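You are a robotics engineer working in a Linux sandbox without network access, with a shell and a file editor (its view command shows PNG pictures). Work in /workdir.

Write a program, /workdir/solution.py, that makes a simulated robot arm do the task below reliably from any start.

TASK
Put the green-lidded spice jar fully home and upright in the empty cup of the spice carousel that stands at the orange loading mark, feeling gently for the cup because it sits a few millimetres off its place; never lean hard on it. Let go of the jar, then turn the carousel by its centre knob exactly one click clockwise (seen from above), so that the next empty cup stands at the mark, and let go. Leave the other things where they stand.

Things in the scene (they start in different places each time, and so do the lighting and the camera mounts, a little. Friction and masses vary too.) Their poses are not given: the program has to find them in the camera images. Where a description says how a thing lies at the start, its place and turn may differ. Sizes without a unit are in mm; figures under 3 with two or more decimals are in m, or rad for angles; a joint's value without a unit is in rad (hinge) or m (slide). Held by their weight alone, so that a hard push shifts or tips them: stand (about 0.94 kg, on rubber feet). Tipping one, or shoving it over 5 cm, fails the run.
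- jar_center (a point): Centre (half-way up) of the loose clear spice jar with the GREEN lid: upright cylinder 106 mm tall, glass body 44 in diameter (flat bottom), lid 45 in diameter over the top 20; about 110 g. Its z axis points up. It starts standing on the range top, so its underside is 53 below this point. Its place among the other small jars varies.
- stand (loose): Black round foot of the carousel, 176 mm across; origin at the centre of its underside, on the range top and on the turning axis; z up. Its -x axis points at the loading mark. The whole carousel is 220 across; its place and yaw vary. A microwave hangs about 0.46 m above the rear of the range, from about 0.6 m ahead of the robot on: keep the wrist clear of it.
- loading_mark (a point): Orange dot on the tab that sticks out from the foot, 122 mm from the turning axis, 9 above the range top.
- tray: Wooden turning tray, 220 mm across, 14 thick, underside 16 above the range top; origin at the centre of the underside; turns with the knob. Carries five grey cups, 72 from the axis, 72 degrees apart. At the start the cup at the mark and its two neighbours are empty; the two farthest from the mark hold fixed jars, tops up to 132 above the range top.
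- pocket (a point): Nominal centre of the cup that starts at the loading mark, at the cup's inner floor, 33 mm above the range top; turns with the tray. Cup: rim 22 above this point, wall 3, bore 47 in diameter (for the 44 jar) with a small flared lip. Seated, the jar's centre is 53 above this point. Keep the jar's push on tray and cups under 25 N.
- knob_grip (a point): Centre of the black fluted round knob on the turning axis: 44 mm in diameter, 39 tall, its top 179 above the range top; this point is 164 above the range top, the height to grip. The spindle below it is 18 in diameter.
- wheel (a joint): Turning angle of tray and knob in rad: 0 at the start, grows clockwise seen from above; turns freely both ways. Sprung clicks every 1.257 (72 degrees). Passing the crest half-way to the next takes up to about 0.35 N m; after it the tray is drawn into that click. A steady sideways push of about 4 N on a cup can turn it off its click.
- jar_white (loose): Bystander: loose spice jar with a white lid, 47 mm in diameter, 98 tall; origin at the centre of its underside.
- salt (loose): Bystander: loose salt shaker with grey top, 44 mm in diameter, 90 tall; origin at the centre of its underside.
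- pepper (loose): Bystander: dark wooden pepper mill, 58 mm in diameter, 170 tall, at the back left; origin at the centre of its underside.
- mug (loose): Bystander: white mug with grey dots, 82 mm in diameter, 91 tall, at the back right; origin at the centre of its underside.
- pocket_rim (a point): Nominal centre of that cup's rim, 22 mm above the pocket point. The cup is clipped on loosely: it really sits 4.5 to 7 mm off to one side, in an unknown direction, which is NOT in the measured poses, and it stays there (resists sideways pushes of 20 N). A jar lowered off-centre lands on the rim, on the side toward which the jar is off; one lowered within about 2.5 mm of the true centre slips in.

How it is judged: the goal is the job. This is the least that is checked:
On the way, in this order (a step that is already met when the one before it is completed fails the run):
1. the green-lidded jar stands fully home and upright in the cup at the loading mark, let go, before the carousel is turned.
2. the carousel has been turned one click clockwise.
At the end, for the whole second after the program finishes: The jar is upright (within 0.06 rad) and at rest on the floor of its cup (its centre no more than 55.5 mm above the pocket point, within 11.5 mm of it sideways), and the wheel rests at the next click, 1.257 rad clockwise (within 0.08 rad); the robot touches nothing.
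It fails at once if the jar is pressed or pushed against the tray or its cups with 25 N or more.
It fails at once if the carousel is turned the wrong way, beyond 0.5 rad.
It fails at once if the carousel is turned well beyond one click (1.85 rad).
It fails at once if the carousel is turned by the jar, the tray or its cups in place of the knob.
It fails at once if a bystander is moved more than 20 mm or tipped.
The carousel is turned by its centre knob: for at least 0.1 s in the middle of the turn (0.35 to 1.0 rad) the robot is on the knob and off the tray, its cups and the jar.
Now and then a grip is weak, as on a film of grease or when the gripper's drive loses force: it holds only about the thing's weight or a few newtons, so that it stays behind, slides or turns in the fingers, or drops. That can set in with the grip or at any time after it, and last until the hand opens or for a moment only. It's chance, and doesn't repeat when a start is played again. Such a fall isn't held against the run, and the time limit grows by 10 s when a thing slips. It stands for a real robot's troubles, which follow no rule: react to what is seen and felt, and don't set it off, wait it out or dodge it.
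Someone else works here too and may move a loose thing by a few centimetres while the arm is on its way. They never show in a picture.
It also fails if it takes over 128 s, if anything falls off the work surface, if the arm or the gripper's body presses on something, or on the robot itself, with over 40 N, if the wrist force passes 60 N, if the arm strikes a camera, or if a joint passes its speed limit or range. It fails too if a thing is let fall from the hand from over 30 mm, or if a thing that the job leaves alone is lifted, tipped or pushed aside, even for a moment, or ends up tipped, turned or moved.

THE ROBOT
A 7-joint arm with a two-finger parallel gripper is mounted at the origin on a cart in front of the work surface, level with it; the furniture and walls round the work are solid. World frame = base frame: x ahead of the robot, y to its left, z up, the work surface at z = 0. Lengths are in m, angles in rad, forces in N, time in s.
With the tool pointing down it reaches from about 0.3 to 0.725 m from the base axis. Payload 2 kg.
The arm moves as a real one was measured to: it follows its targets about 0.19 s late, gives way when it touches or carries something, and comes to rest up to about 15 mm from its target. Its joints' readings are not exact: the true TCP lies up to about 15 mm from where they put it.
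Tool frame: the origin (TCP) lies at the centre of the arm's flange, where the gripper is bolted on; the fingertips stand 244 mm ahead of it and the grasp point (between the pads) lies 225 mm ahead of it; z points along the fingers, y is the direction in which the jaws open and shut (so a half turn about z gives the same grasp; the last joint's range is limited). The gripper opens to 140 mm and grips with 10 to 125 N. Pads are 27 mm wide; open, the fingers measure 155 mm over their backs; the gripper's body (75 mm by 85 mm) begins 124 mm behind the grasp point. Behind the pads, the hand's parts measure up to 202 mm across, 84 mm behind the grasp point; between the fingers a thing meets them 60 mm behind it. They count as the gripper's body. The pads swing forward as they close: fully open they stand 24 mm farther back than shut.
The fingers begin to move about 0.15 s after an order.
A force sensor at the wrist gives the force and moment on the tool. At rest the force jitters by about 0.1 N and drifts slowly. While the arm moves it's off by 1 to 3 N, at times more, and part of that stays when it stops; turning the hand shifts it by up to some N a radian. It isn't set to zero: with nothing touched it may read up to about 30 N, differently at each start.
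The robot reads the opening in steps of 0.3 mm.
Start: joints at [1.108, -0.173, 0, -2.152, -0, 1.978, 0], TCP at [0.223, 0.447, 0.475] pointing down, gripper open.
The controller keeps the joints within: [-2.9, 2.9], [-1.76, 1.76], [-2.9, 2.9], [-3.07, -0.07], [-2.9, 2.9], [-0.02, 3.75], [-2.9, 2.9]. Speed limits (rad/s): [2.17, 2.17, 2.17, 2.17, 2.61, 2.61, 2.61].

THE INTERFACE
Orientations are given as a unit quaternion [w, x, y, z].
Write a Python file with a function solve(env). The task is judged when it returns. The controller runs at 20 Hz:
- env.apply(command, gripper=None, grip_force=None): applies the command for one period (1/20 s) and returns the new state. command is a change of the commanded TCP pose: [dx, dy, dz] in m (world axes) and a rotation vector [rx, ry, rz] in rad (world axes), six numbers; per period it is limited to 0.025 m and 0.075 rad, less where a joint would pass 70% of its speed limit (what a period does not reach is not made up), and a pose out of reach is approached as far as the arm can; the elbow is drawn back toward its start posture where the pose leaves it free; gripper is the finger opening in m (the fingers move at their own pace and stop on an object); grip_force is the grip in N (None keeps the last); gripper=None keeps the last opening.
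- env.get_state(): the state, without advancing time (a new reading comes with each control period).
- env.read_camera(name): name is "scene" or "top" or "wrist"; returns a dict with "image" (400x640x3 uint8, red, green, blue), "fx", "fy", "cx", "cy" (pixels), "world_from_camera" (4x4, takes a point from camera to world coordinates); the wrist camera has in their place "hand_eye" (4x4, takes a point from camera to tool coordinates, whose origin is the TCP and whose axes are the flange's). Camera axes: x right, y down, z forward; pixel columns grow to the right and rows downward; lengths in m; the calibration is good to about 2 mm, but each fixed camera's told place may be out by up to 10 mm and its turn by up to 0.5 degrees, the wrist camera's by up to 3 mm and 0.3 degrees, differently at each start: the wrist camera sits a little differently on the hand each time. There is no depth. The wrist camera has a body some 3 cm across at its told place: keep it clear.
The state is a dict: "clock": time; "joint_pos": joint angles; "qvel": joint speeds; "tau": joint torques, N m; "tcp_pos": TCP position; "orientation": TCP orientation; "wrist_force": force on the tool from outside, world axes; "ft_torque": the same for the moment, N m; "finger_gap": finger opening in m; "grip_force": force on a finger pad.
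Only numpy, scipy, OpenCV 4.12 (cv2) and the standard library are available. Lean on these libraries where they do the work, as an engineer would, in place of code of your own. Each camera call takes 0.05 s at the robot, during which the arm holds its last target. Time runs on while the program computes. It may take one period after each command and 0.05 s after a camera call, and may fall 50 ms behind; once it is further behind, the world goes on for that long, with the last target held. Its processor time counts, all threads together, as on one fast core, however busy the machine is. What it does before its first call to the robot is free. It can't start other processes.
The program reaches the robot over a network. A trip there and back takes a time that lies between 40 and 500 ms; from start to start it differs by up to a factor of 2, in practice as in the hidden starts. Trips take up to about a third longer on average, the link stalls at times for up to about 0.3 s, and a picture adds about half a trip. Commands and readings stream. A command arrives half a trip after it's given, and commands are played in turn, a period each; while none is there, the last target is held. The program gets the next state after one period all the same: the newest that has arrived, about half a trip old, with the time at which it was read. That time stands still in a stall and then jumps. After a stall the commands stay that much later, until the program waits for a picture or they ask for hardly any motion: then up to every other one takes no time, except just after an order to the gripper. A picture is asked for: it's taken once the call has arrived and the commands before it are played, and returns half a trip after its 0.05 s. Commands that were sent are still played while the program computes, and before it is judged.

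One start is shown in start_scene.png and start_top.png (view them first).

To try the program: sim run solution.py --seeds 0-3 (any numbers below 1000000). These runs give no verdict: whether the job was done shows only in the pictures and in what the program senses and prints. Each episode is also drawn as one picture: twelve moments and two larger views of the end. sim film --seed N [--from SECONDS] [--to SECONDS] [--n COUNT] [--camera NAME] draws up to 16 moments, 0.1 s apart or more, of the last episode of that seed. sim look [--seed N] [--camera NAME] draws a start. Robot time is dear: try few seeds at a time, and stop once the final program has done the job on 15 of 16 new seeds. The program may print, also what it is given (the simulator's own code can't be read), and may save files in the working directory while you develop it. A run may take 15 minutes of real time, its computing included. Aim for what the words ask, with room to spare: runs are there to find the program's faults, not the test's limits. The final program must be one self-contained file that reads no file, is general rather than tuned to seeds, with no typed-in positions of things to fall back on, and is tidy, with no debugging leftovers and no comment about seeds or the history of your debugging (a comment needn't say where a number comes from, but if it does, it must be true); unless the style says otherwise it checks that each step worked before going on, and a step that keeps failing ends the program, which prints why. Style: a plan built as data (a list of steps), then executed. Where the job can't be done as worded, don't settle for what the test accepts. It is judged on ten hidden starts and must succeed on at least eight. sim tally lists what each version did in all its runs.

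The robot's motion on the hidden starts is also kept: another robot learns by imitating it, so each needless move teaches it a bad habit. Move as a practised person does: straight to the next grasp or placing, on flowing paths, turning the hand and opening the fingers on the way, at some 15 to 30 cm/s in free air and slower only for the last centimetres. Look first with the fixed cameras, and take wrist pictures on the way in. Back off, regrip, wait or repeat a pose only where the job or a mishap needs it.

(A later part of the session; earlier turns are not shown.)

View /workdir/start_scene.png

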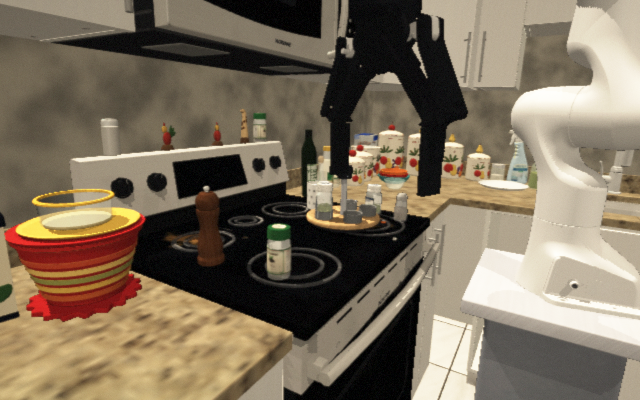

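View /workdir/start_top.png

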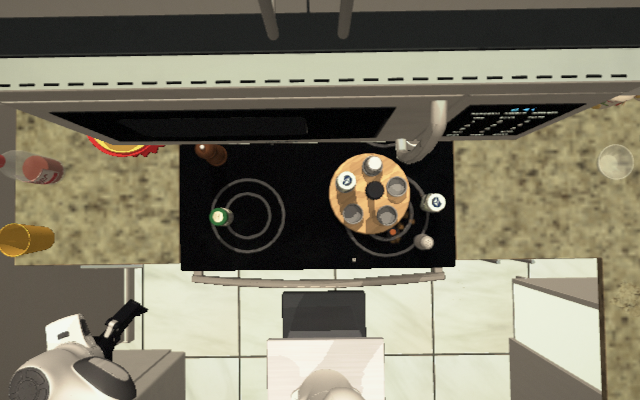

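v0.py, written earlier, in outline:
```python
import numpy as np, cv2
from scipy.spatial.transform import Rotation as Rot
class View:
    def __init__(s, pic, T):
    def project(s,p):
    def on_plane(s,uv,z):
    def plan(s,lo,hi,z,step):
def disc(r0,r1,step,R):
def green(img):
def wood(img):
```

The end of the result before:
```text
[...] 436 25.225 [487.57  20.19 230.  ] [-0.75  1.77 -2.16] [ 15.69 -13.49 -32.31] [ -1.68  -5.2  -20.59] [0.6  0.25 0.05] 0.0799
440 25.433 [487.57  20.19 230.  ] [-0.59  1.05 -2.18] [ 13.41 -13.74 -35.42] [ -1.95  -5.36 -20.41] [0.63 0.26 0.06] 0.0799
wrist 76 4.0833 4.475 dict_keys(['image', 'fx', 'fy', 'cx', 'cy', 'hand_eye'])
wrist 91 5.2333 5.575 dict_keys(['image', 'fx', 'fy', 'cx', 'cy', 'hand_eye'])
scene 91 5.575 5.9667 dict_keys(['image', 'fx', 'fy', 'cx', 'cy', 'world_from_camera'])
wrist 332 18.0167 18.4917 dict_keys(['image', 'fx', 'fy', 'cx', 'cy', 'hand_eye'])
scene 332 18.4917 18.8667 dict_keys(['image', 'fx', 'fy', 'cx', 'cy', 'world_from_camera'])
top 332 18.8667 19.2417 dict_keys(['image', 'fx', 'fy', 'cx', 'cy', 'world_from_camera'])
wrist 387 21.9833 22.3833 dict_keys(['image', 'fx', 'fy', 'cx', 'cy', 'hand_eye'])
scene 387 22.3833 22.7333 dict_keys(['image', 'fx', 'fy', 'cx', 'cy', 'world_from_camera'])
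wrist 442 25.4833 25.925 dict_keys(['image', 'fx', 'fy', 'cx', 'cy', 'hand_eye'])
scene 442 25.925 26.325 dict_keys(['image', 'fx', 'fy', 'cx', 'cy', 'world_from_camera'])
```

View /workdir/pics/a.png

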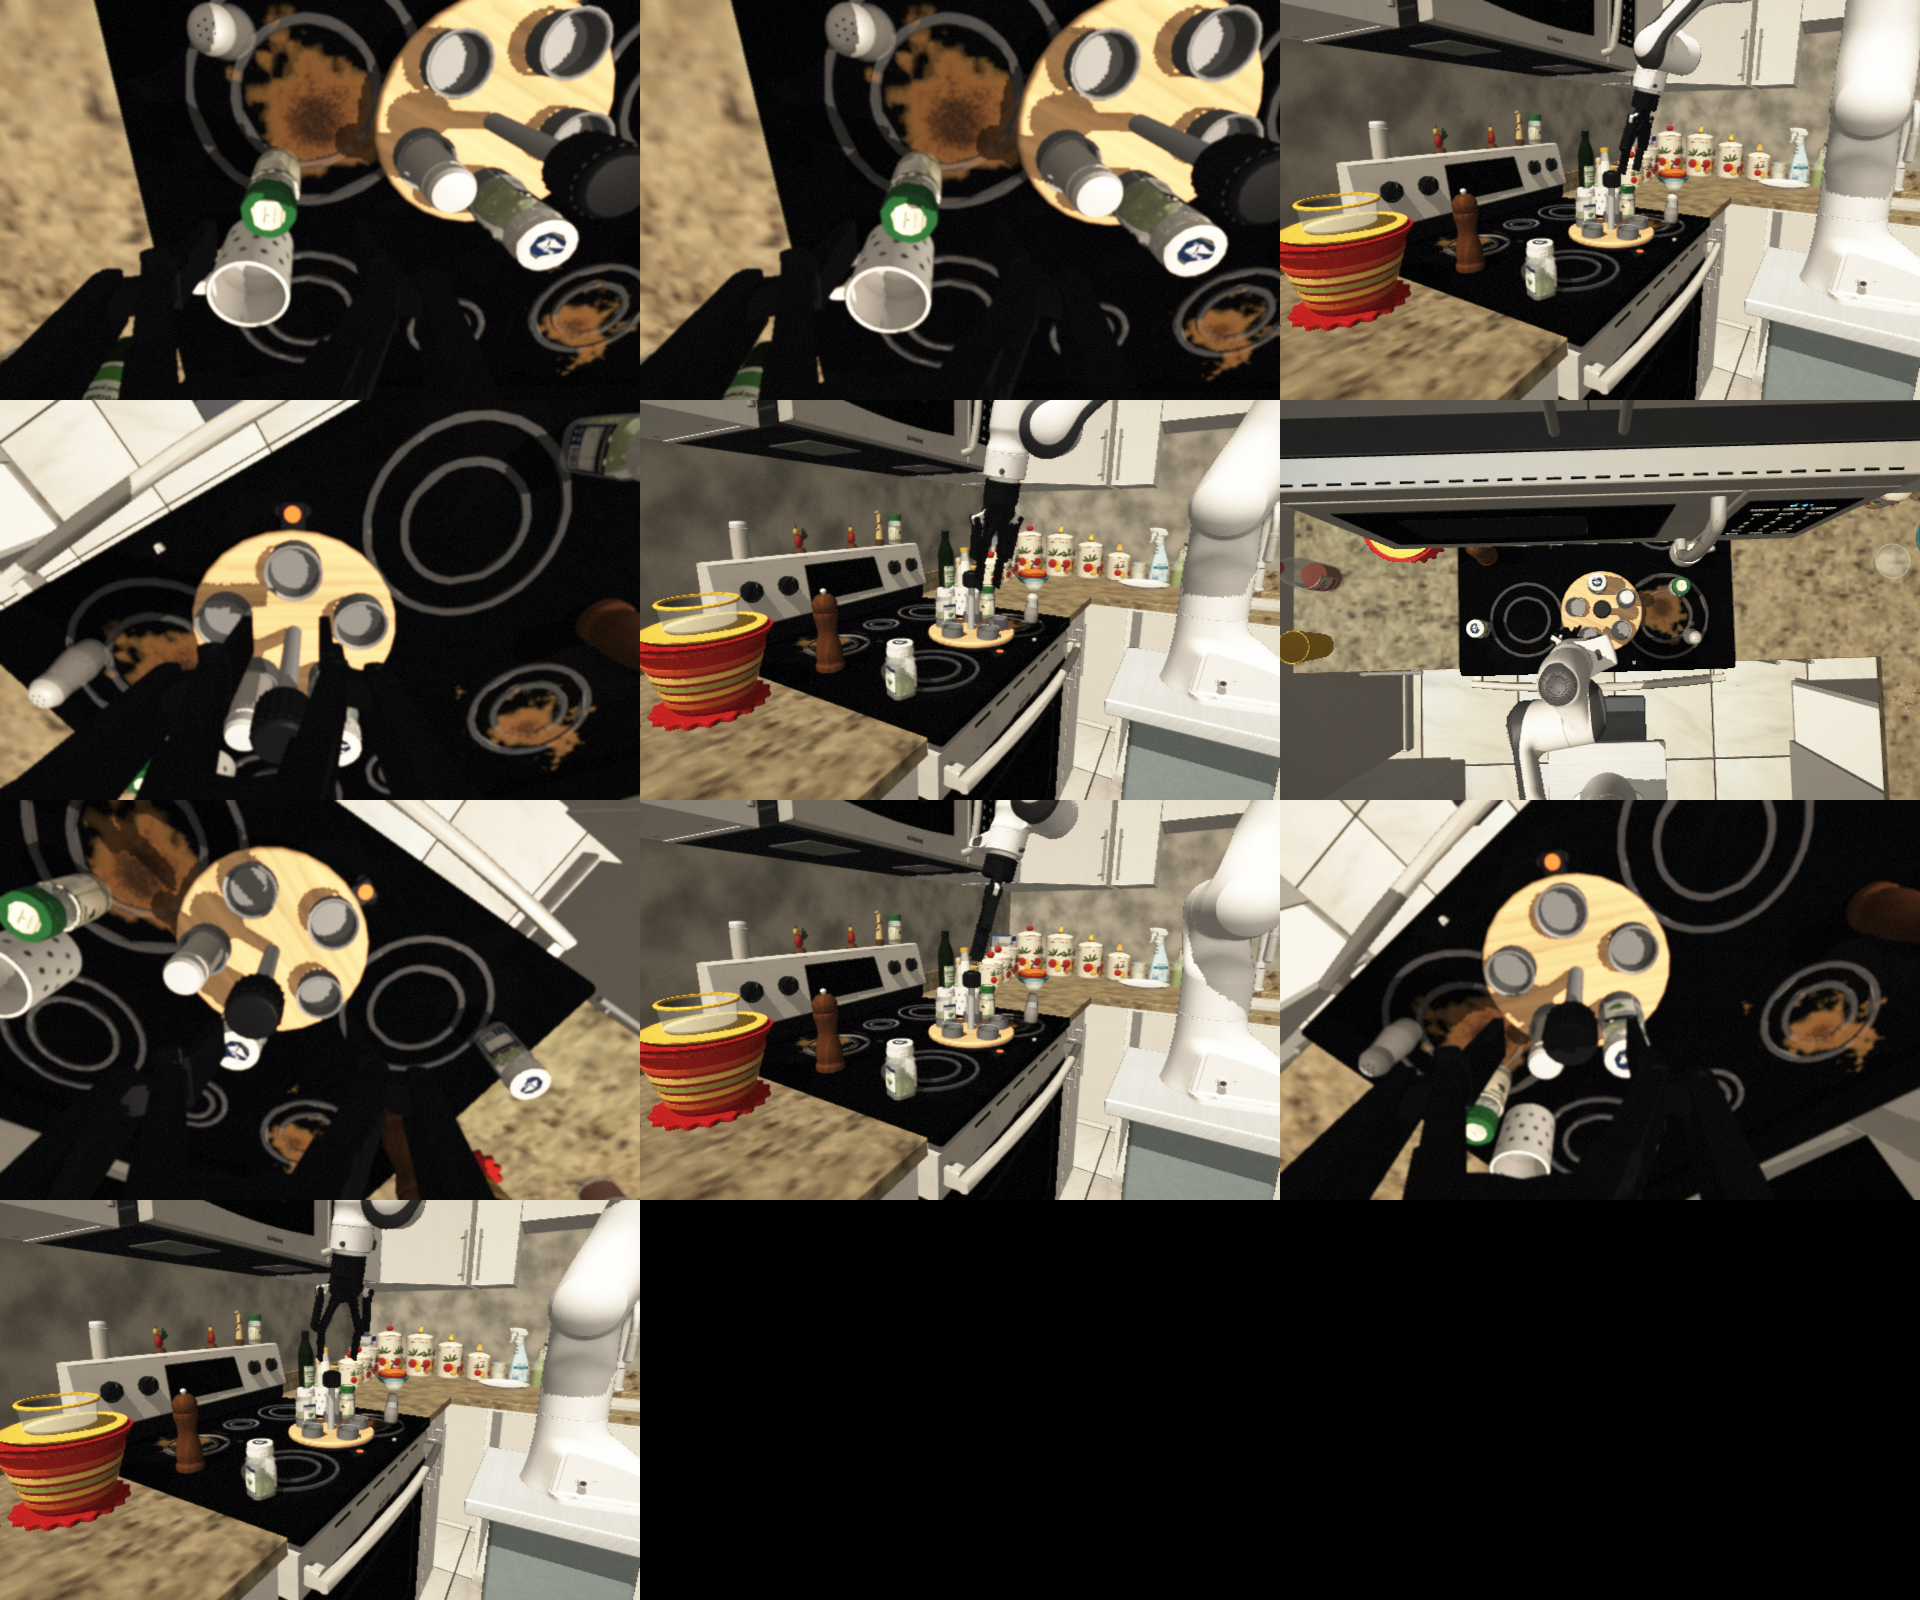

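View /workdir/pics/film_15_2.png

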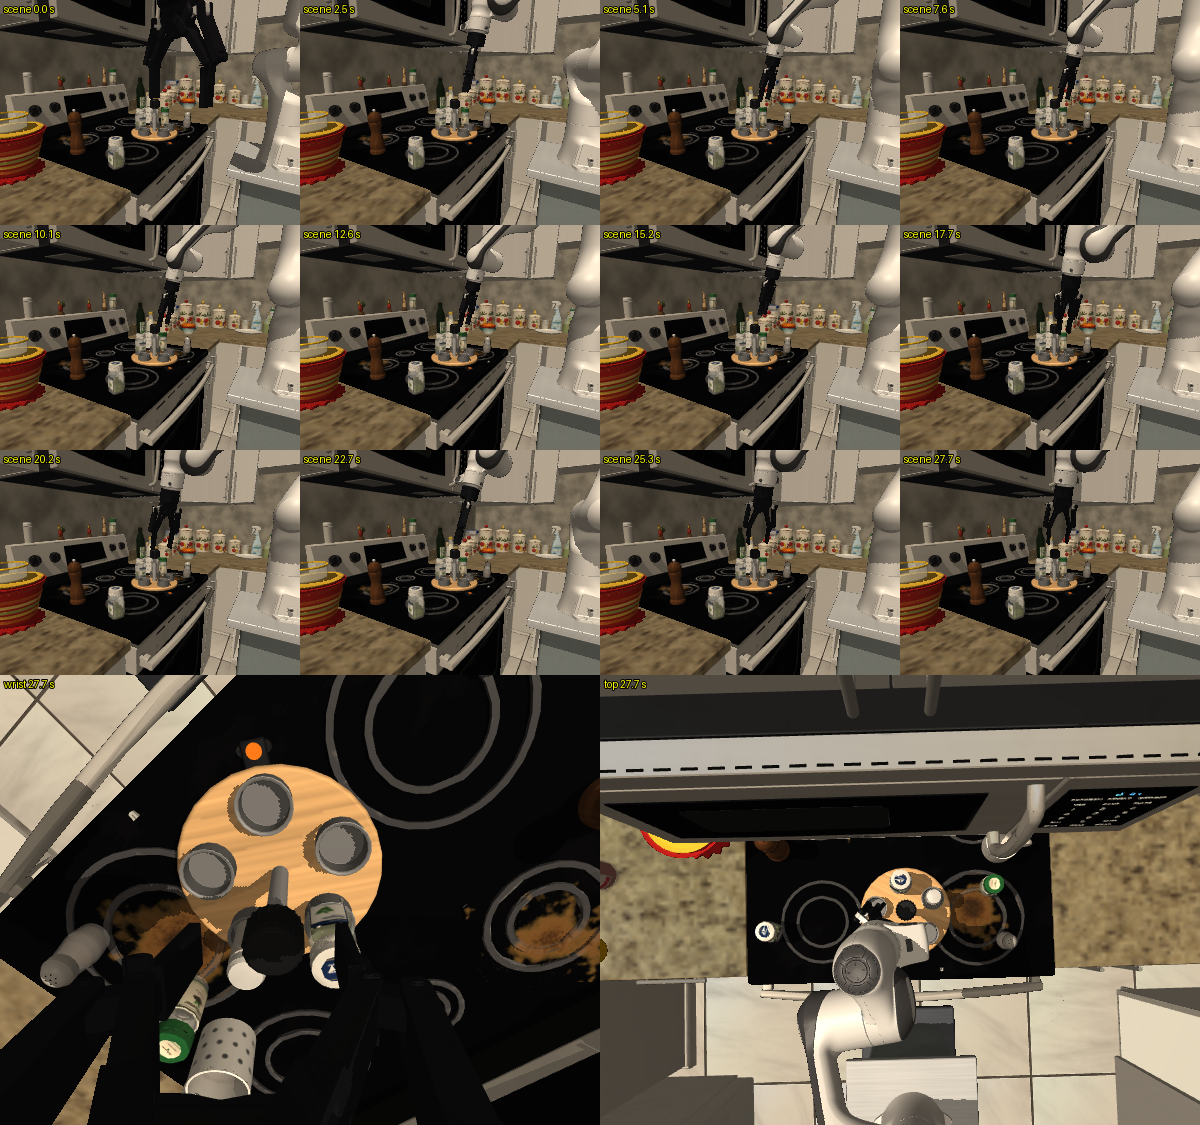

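```bash
cd /workdir; cat > t3.py <<'E'
from v0 import *
import pickle,glob
log,pics,top,est=pickle.load(open(sorted(glob.glob('data/p1_*'))[-1],'rb'))
a=pics[1][4]['image'][135:255,210:330]; b=pics[3][4]['image'][100:260,180:410]
def up(a,f): return cv2.resize(a,None,fx=f,fy=f,interpolation=cv2.INTER_CUBIC)
f=b.astype(np.float32); w=(f[...,0]-f[...,2])/(f.sum(-1)+30)
g=a.astype(np.float32); gg=(g[...,1]-np.maximum(g[...,0],g[...,2]))
A=np.vstack([up(a[...,::-1],5)[:600],up(np.dstack([np.clip(gg*4+50,0,255).astype(np.uint8)]*3),5)])
B=np.vstack([up(b[...,::-1],4)[:600],up(np.dstack([np.clip(w*800,0,255).astype(np.uint8)]*3),4)[:600]])
cv2.imwrite('pics/a.png',np.hstack([A,B]))
print(b[70,113],b[50,60],b[75,60],b[20,20],b[14,112],a[80,35],a[55,60],a[80,60],a[35,65])
E
python3 t3.py
```

View /workdir/pics/a.png

```text
[165 157 148] [253 234 167] [253 231 162] [ 9 10  9] [254 171  78] [ 53 122  62] [25 50 25] [254 253 238] [118 101  84]
```

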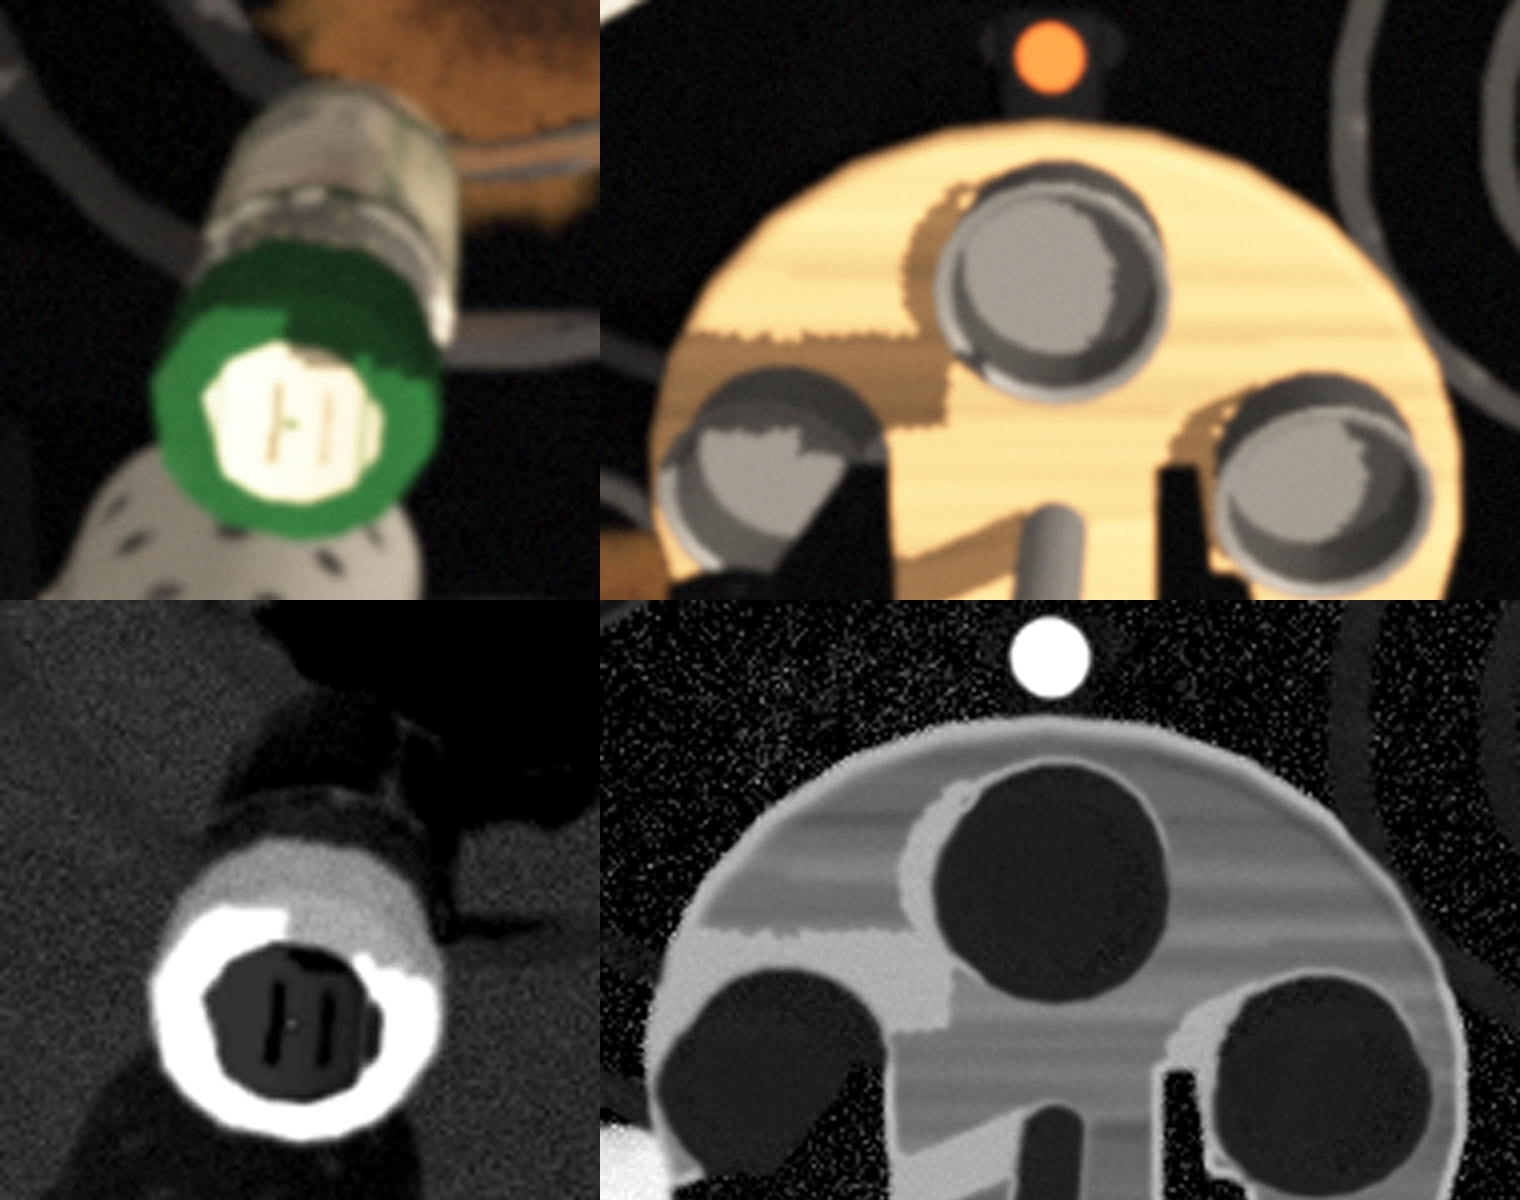

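```bash
cd /workdir; cat > v1.py <<'E'
from v0 import *
from scipy.optimize import least_squares
from scipy.ndimage import map_coordinates, gaussian_filter1d
def wrist_view(pic,s):
    T=np.eye(4);T[:3,:3]=Rot.from_quat(s['orientation'],scalar_first=True).as_matrix();T[:3,3]=s['tcp_pos']
    return View(pic,T@pic['hand_eye'])
A=np.linspace(0,2*np.pi,72,endpoint=False)
CIRC=np.c_[np.cos(A),np.sin(A),0*A]
def solid(rings): return np.concatenate([CIRC*r+[0,0,z] for z,r in rings])
def warm(img): f=img.astype(np.float32); return f[...,0]-f[...,2]
def greenness(img): f=img.astype(np.float32); return f[...,1]-0.5*(f[...,0]+f[...,2])
def fit(view,feat,model,x0,reaches,minstep,dbg=None,prior=None):
    x=np.array(x0,float)
    N=CIRC[:,:2]
    for reach in reaches:
        uv=view.project(model(x)); p=uv[(uv@N.T).argmax(0)]
        t=np.arange(-reach-2,reach+2.01,0.25)
        q=p[:,None]+N[:,None]*t[None,:,None]
        prof=map_coordinates(feat,[q[...,1],q[...,0]],order=1,cval=np.nan)
        g=-gaussian_filter1d(prof,3,axis=1,order=1)*4
        g=np.nan_to_num(g)[:,8:-8];t=t[8:-8]
        k=g.argmax(1); ok=(g.max(1)>minstep)&(k>0)&(k<len(t)-1)
        e=p+N*t[k][:,None]
        if ok.sum()<8: return x,0,9
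        def res(x): return (e[ok]*N[ok]).sum(1)-(view.project(model(x))@N[ok].T).max(0)
        r=least_squares(res,x,loss='cauchy',f_scale=max(0.4,reach/8),x_scale=0.001,diff_step=None); x=r.x
    if dbg is not None: dbg.append((e[ok],view.project(model(x))))
    return x,(abs(r.fun)<0.8).sum()/len(N),np.median(abs(r.fun))
def draw(img,dbg,f=3):
    im=cv2.resize(img[...,::-1],None,fx=f,fy=f,interpolation=cv2.INTER_CUBIC)
    for e,m in dbg:
        cv2.polylines(im,[cv2.convexHull(((m+.5)*f-.5).round().astype(np.int32))],True,(255,255,0),1)
        for p in e: cv2.circle(im,tuple(((p+.5)*f-.5).round().astype(int)),1,(255,0,255),-1)
    return im
if __name__=='__main__':
    import pickle,glob
    np.set_printoptions(precision=2,suppress=True,linewidth=200)
    log,pics,top,(jar,c,yaw)=pickle.load(open(sorted(glob.glob('data/p1_*'))[-1],'rb'))
    out=[]
    for k in (1,3,6,8):
        v=wrist_view(pics[k][4],pics[k][3]);dbg=[]
        W=warm(v.img)
        for rings in ([(0.03,.11)],[(0.023,.11)],[(0.019,.11),(0.027,.11)],[(0.016,.11),(0.03,.11)]):
            TR=solid(rings)
            x,sh,md=fit(v,W,lambda x:TR+x,[*c,0],(20,8,3,2),8,dbg if len(rings)==2 and rings[0][0]==.019 else None)
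            print(k,'tray',rings,x*1e3,sh,md)
            if rings[0][0]==.019: t=x
        for j in (-1,0,1):
            a=yaw+np.pi+j*1.2566
            cc=t+0.072*np.array([np.cos(a),np.sin(a),0])
            x,sh,md=fit(v,-W,lambda x:solid([(.03,x[2]),(.055,x[3])])+[x[0],x[1],t[2]],[*cc[:2],.0265,.028],(8,3,2),8,dbg)
            print('  cup',j,x*1e3,(x[:2]-cc[:2])*1e3,np.linalg.norm(x[:2]-t[:2])*1e3,sh,md)
        if k in(1,6):
            LID=solid([(.086,.0225),(.106,.0225)])
            G=greenness(v.img); m=green(v.img); 
            n,l,stt,ce=cv2.connectedComponentsWithStats(m.astype(np.uint8)); i=1+stt[1:,4].argmax()
            x,sh,md=fit(v,G,lambda x:LID+x,[*v.on_plane(ce[i],.1)[:2],0],(12,4,2),3,dbg)
            print('  lid',x*1e3,sh,md)
        out.append(draw(v.img,dbg,2)[:600])
    cv2.imwrite('pics/a.png',np.vstack([np.hstack([out[0][:,350:],out[1][:,200:1000]]),np.hstack([out[2][:,:930],out[3][:,200:1000]])]))
E
python3 v1.py
```

View /workdir/pics/a.png

```text
1 tray [(0.03, 0.11)] [514.17  -6.11  -5.  ] 0.4027777777777778 0.396202331272832
1 tray [(0.023, 0.11)] [514.15  -6.     1.92] 0.4027777777777778 0.315667279839289
1 tray [(0.019, 0.11), (0.027, 0.11)] [515.54  -4.8   -2.76] 0.4305555555555556 0.3805194238474314
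1 tray [(0.016, 0.11), (0.03, 0.11)] [516.29  -3.94  -6.49] 0.4166666666666667 0.32384349016217584
  cup -1 [531.19  67.48  28.83  30.02] [2.86 1.43] 73.95873283007062 0.2222222222222222 0.2598539895855936
  cup 0 [447.89  34.39  25.77  26.4 ] [-4.22  5.13] 78.18379085160394 0.6527777777777778 0.2532192784962035
  cup 1 [462.   -54.53  25.95  27.12] [-1.54  0.07] 73.07313509534629 1.0 0.22668774746229303
  lid [ 570.11 -211.21    1.79] 0.8333333333333334 0.22726284868133462
3 tray [(0.03, 0.11)] [516.3   -0.81   0.42] 0.625 0.29589871691320013
3 tray [(0.023, 0.11)] [516.29  -0.75   7.36] 0.625 0.2966680204218619
3 tray [(0.019, 0.11), (0.027, 0.11)] [517.67  -1.54   4.68] 0.6527777777777778 0.24367820129421602
3 tray [(0.016, 0.11), (0.03, 0.11)] [518.62  -2.17   2.44] 0.6111111111111112 0.2791606852847792
  cup -1 [529.55  69.03  24.96  26.66] [-0.91 -0.29] 71.5601689521329 0.9722222222222222 0.20617508541128515
  cup 0 [449.4   37.14  24.77  26.99] [-4.84  4.62] 78.4661459532462 1.0 0.16937676313340688
  cup 1 [464.26 -51.18  25.19  26.94] [-1.41  0.16] 72.92181514029834 0.6666666666666666 0.03458366532314017
6 tray [(0.03, 0.11)] [516.47  -3.79  -0.19] 0.6944444444444444 0.25000780332359795
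6 tray [(0.023, 0.11)] [516.45  -3.79   6.88] 0.6944444444444444 0.25148412156737265
6 tray [(0.019, 0.11), (0.027, 0.11)] [516.97  -3.65   2.98] 0.7222222222222222 0.24367070456088413
6 tray [(0.016, 0.11), (0.03, 0.11)] [517.26  -3.68   0.07] 0.75 0.2704210943206249
  cup -1 [529.03  66.19  24.47  26.66] [-0.73 -1.01] 70.87383328897324 0.7916666666666666 0.22471478463955918
  cup 0 [449.69  34.41  25.03  26.63] [-3.85  4.  ] 77.3049383770064 1.0 0.22919086332375116
  cup 1 [464.62 -54.23  25.88  26.78] [-0.35 -0.78] 72.7931585876021 0.9861111111111112 0.23724557601369156
  lid [ 571.65 -209.37    4.72] 0.7222222222222222 0.27056678422758296
8 tray [(0.03, 0.11)] [517.26  -2.74   1.11] 0.6944444444444444 0.24712494960456866
8 tray [(0.023, 0.11)] [517.26  -2.76   8.13] 0.6944444444444444 0.2586600199521172
8 tray [(0.019, 0.11), (0.027, 0.11)] [517.73  -3.36   4.8 ] 0.7361111111111112 0.23910953120628164
8 tray [(0.016, 0.11), (0.03, 0.11)] [518.18  -3.74   1.53] 0.7222222222222222 0.2324334597603297
  cup -1 [529.07  66.97  24.4   26.91] [-1.45 -0.52] 71.24139388029475 0.9722222222222222 0.2212399514426835
  cup 0 [449.9   35.25  24.97  26.9 ] [-4.39  4.54] 78.04137626249373 0.9861111111111112 0.2168349864106247
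  cup 1 [464.95 -53.11  24.93  27.15] [-0.78  0.05] 72.52989173480206 0.8055555555555556 0.04063332478375514
```

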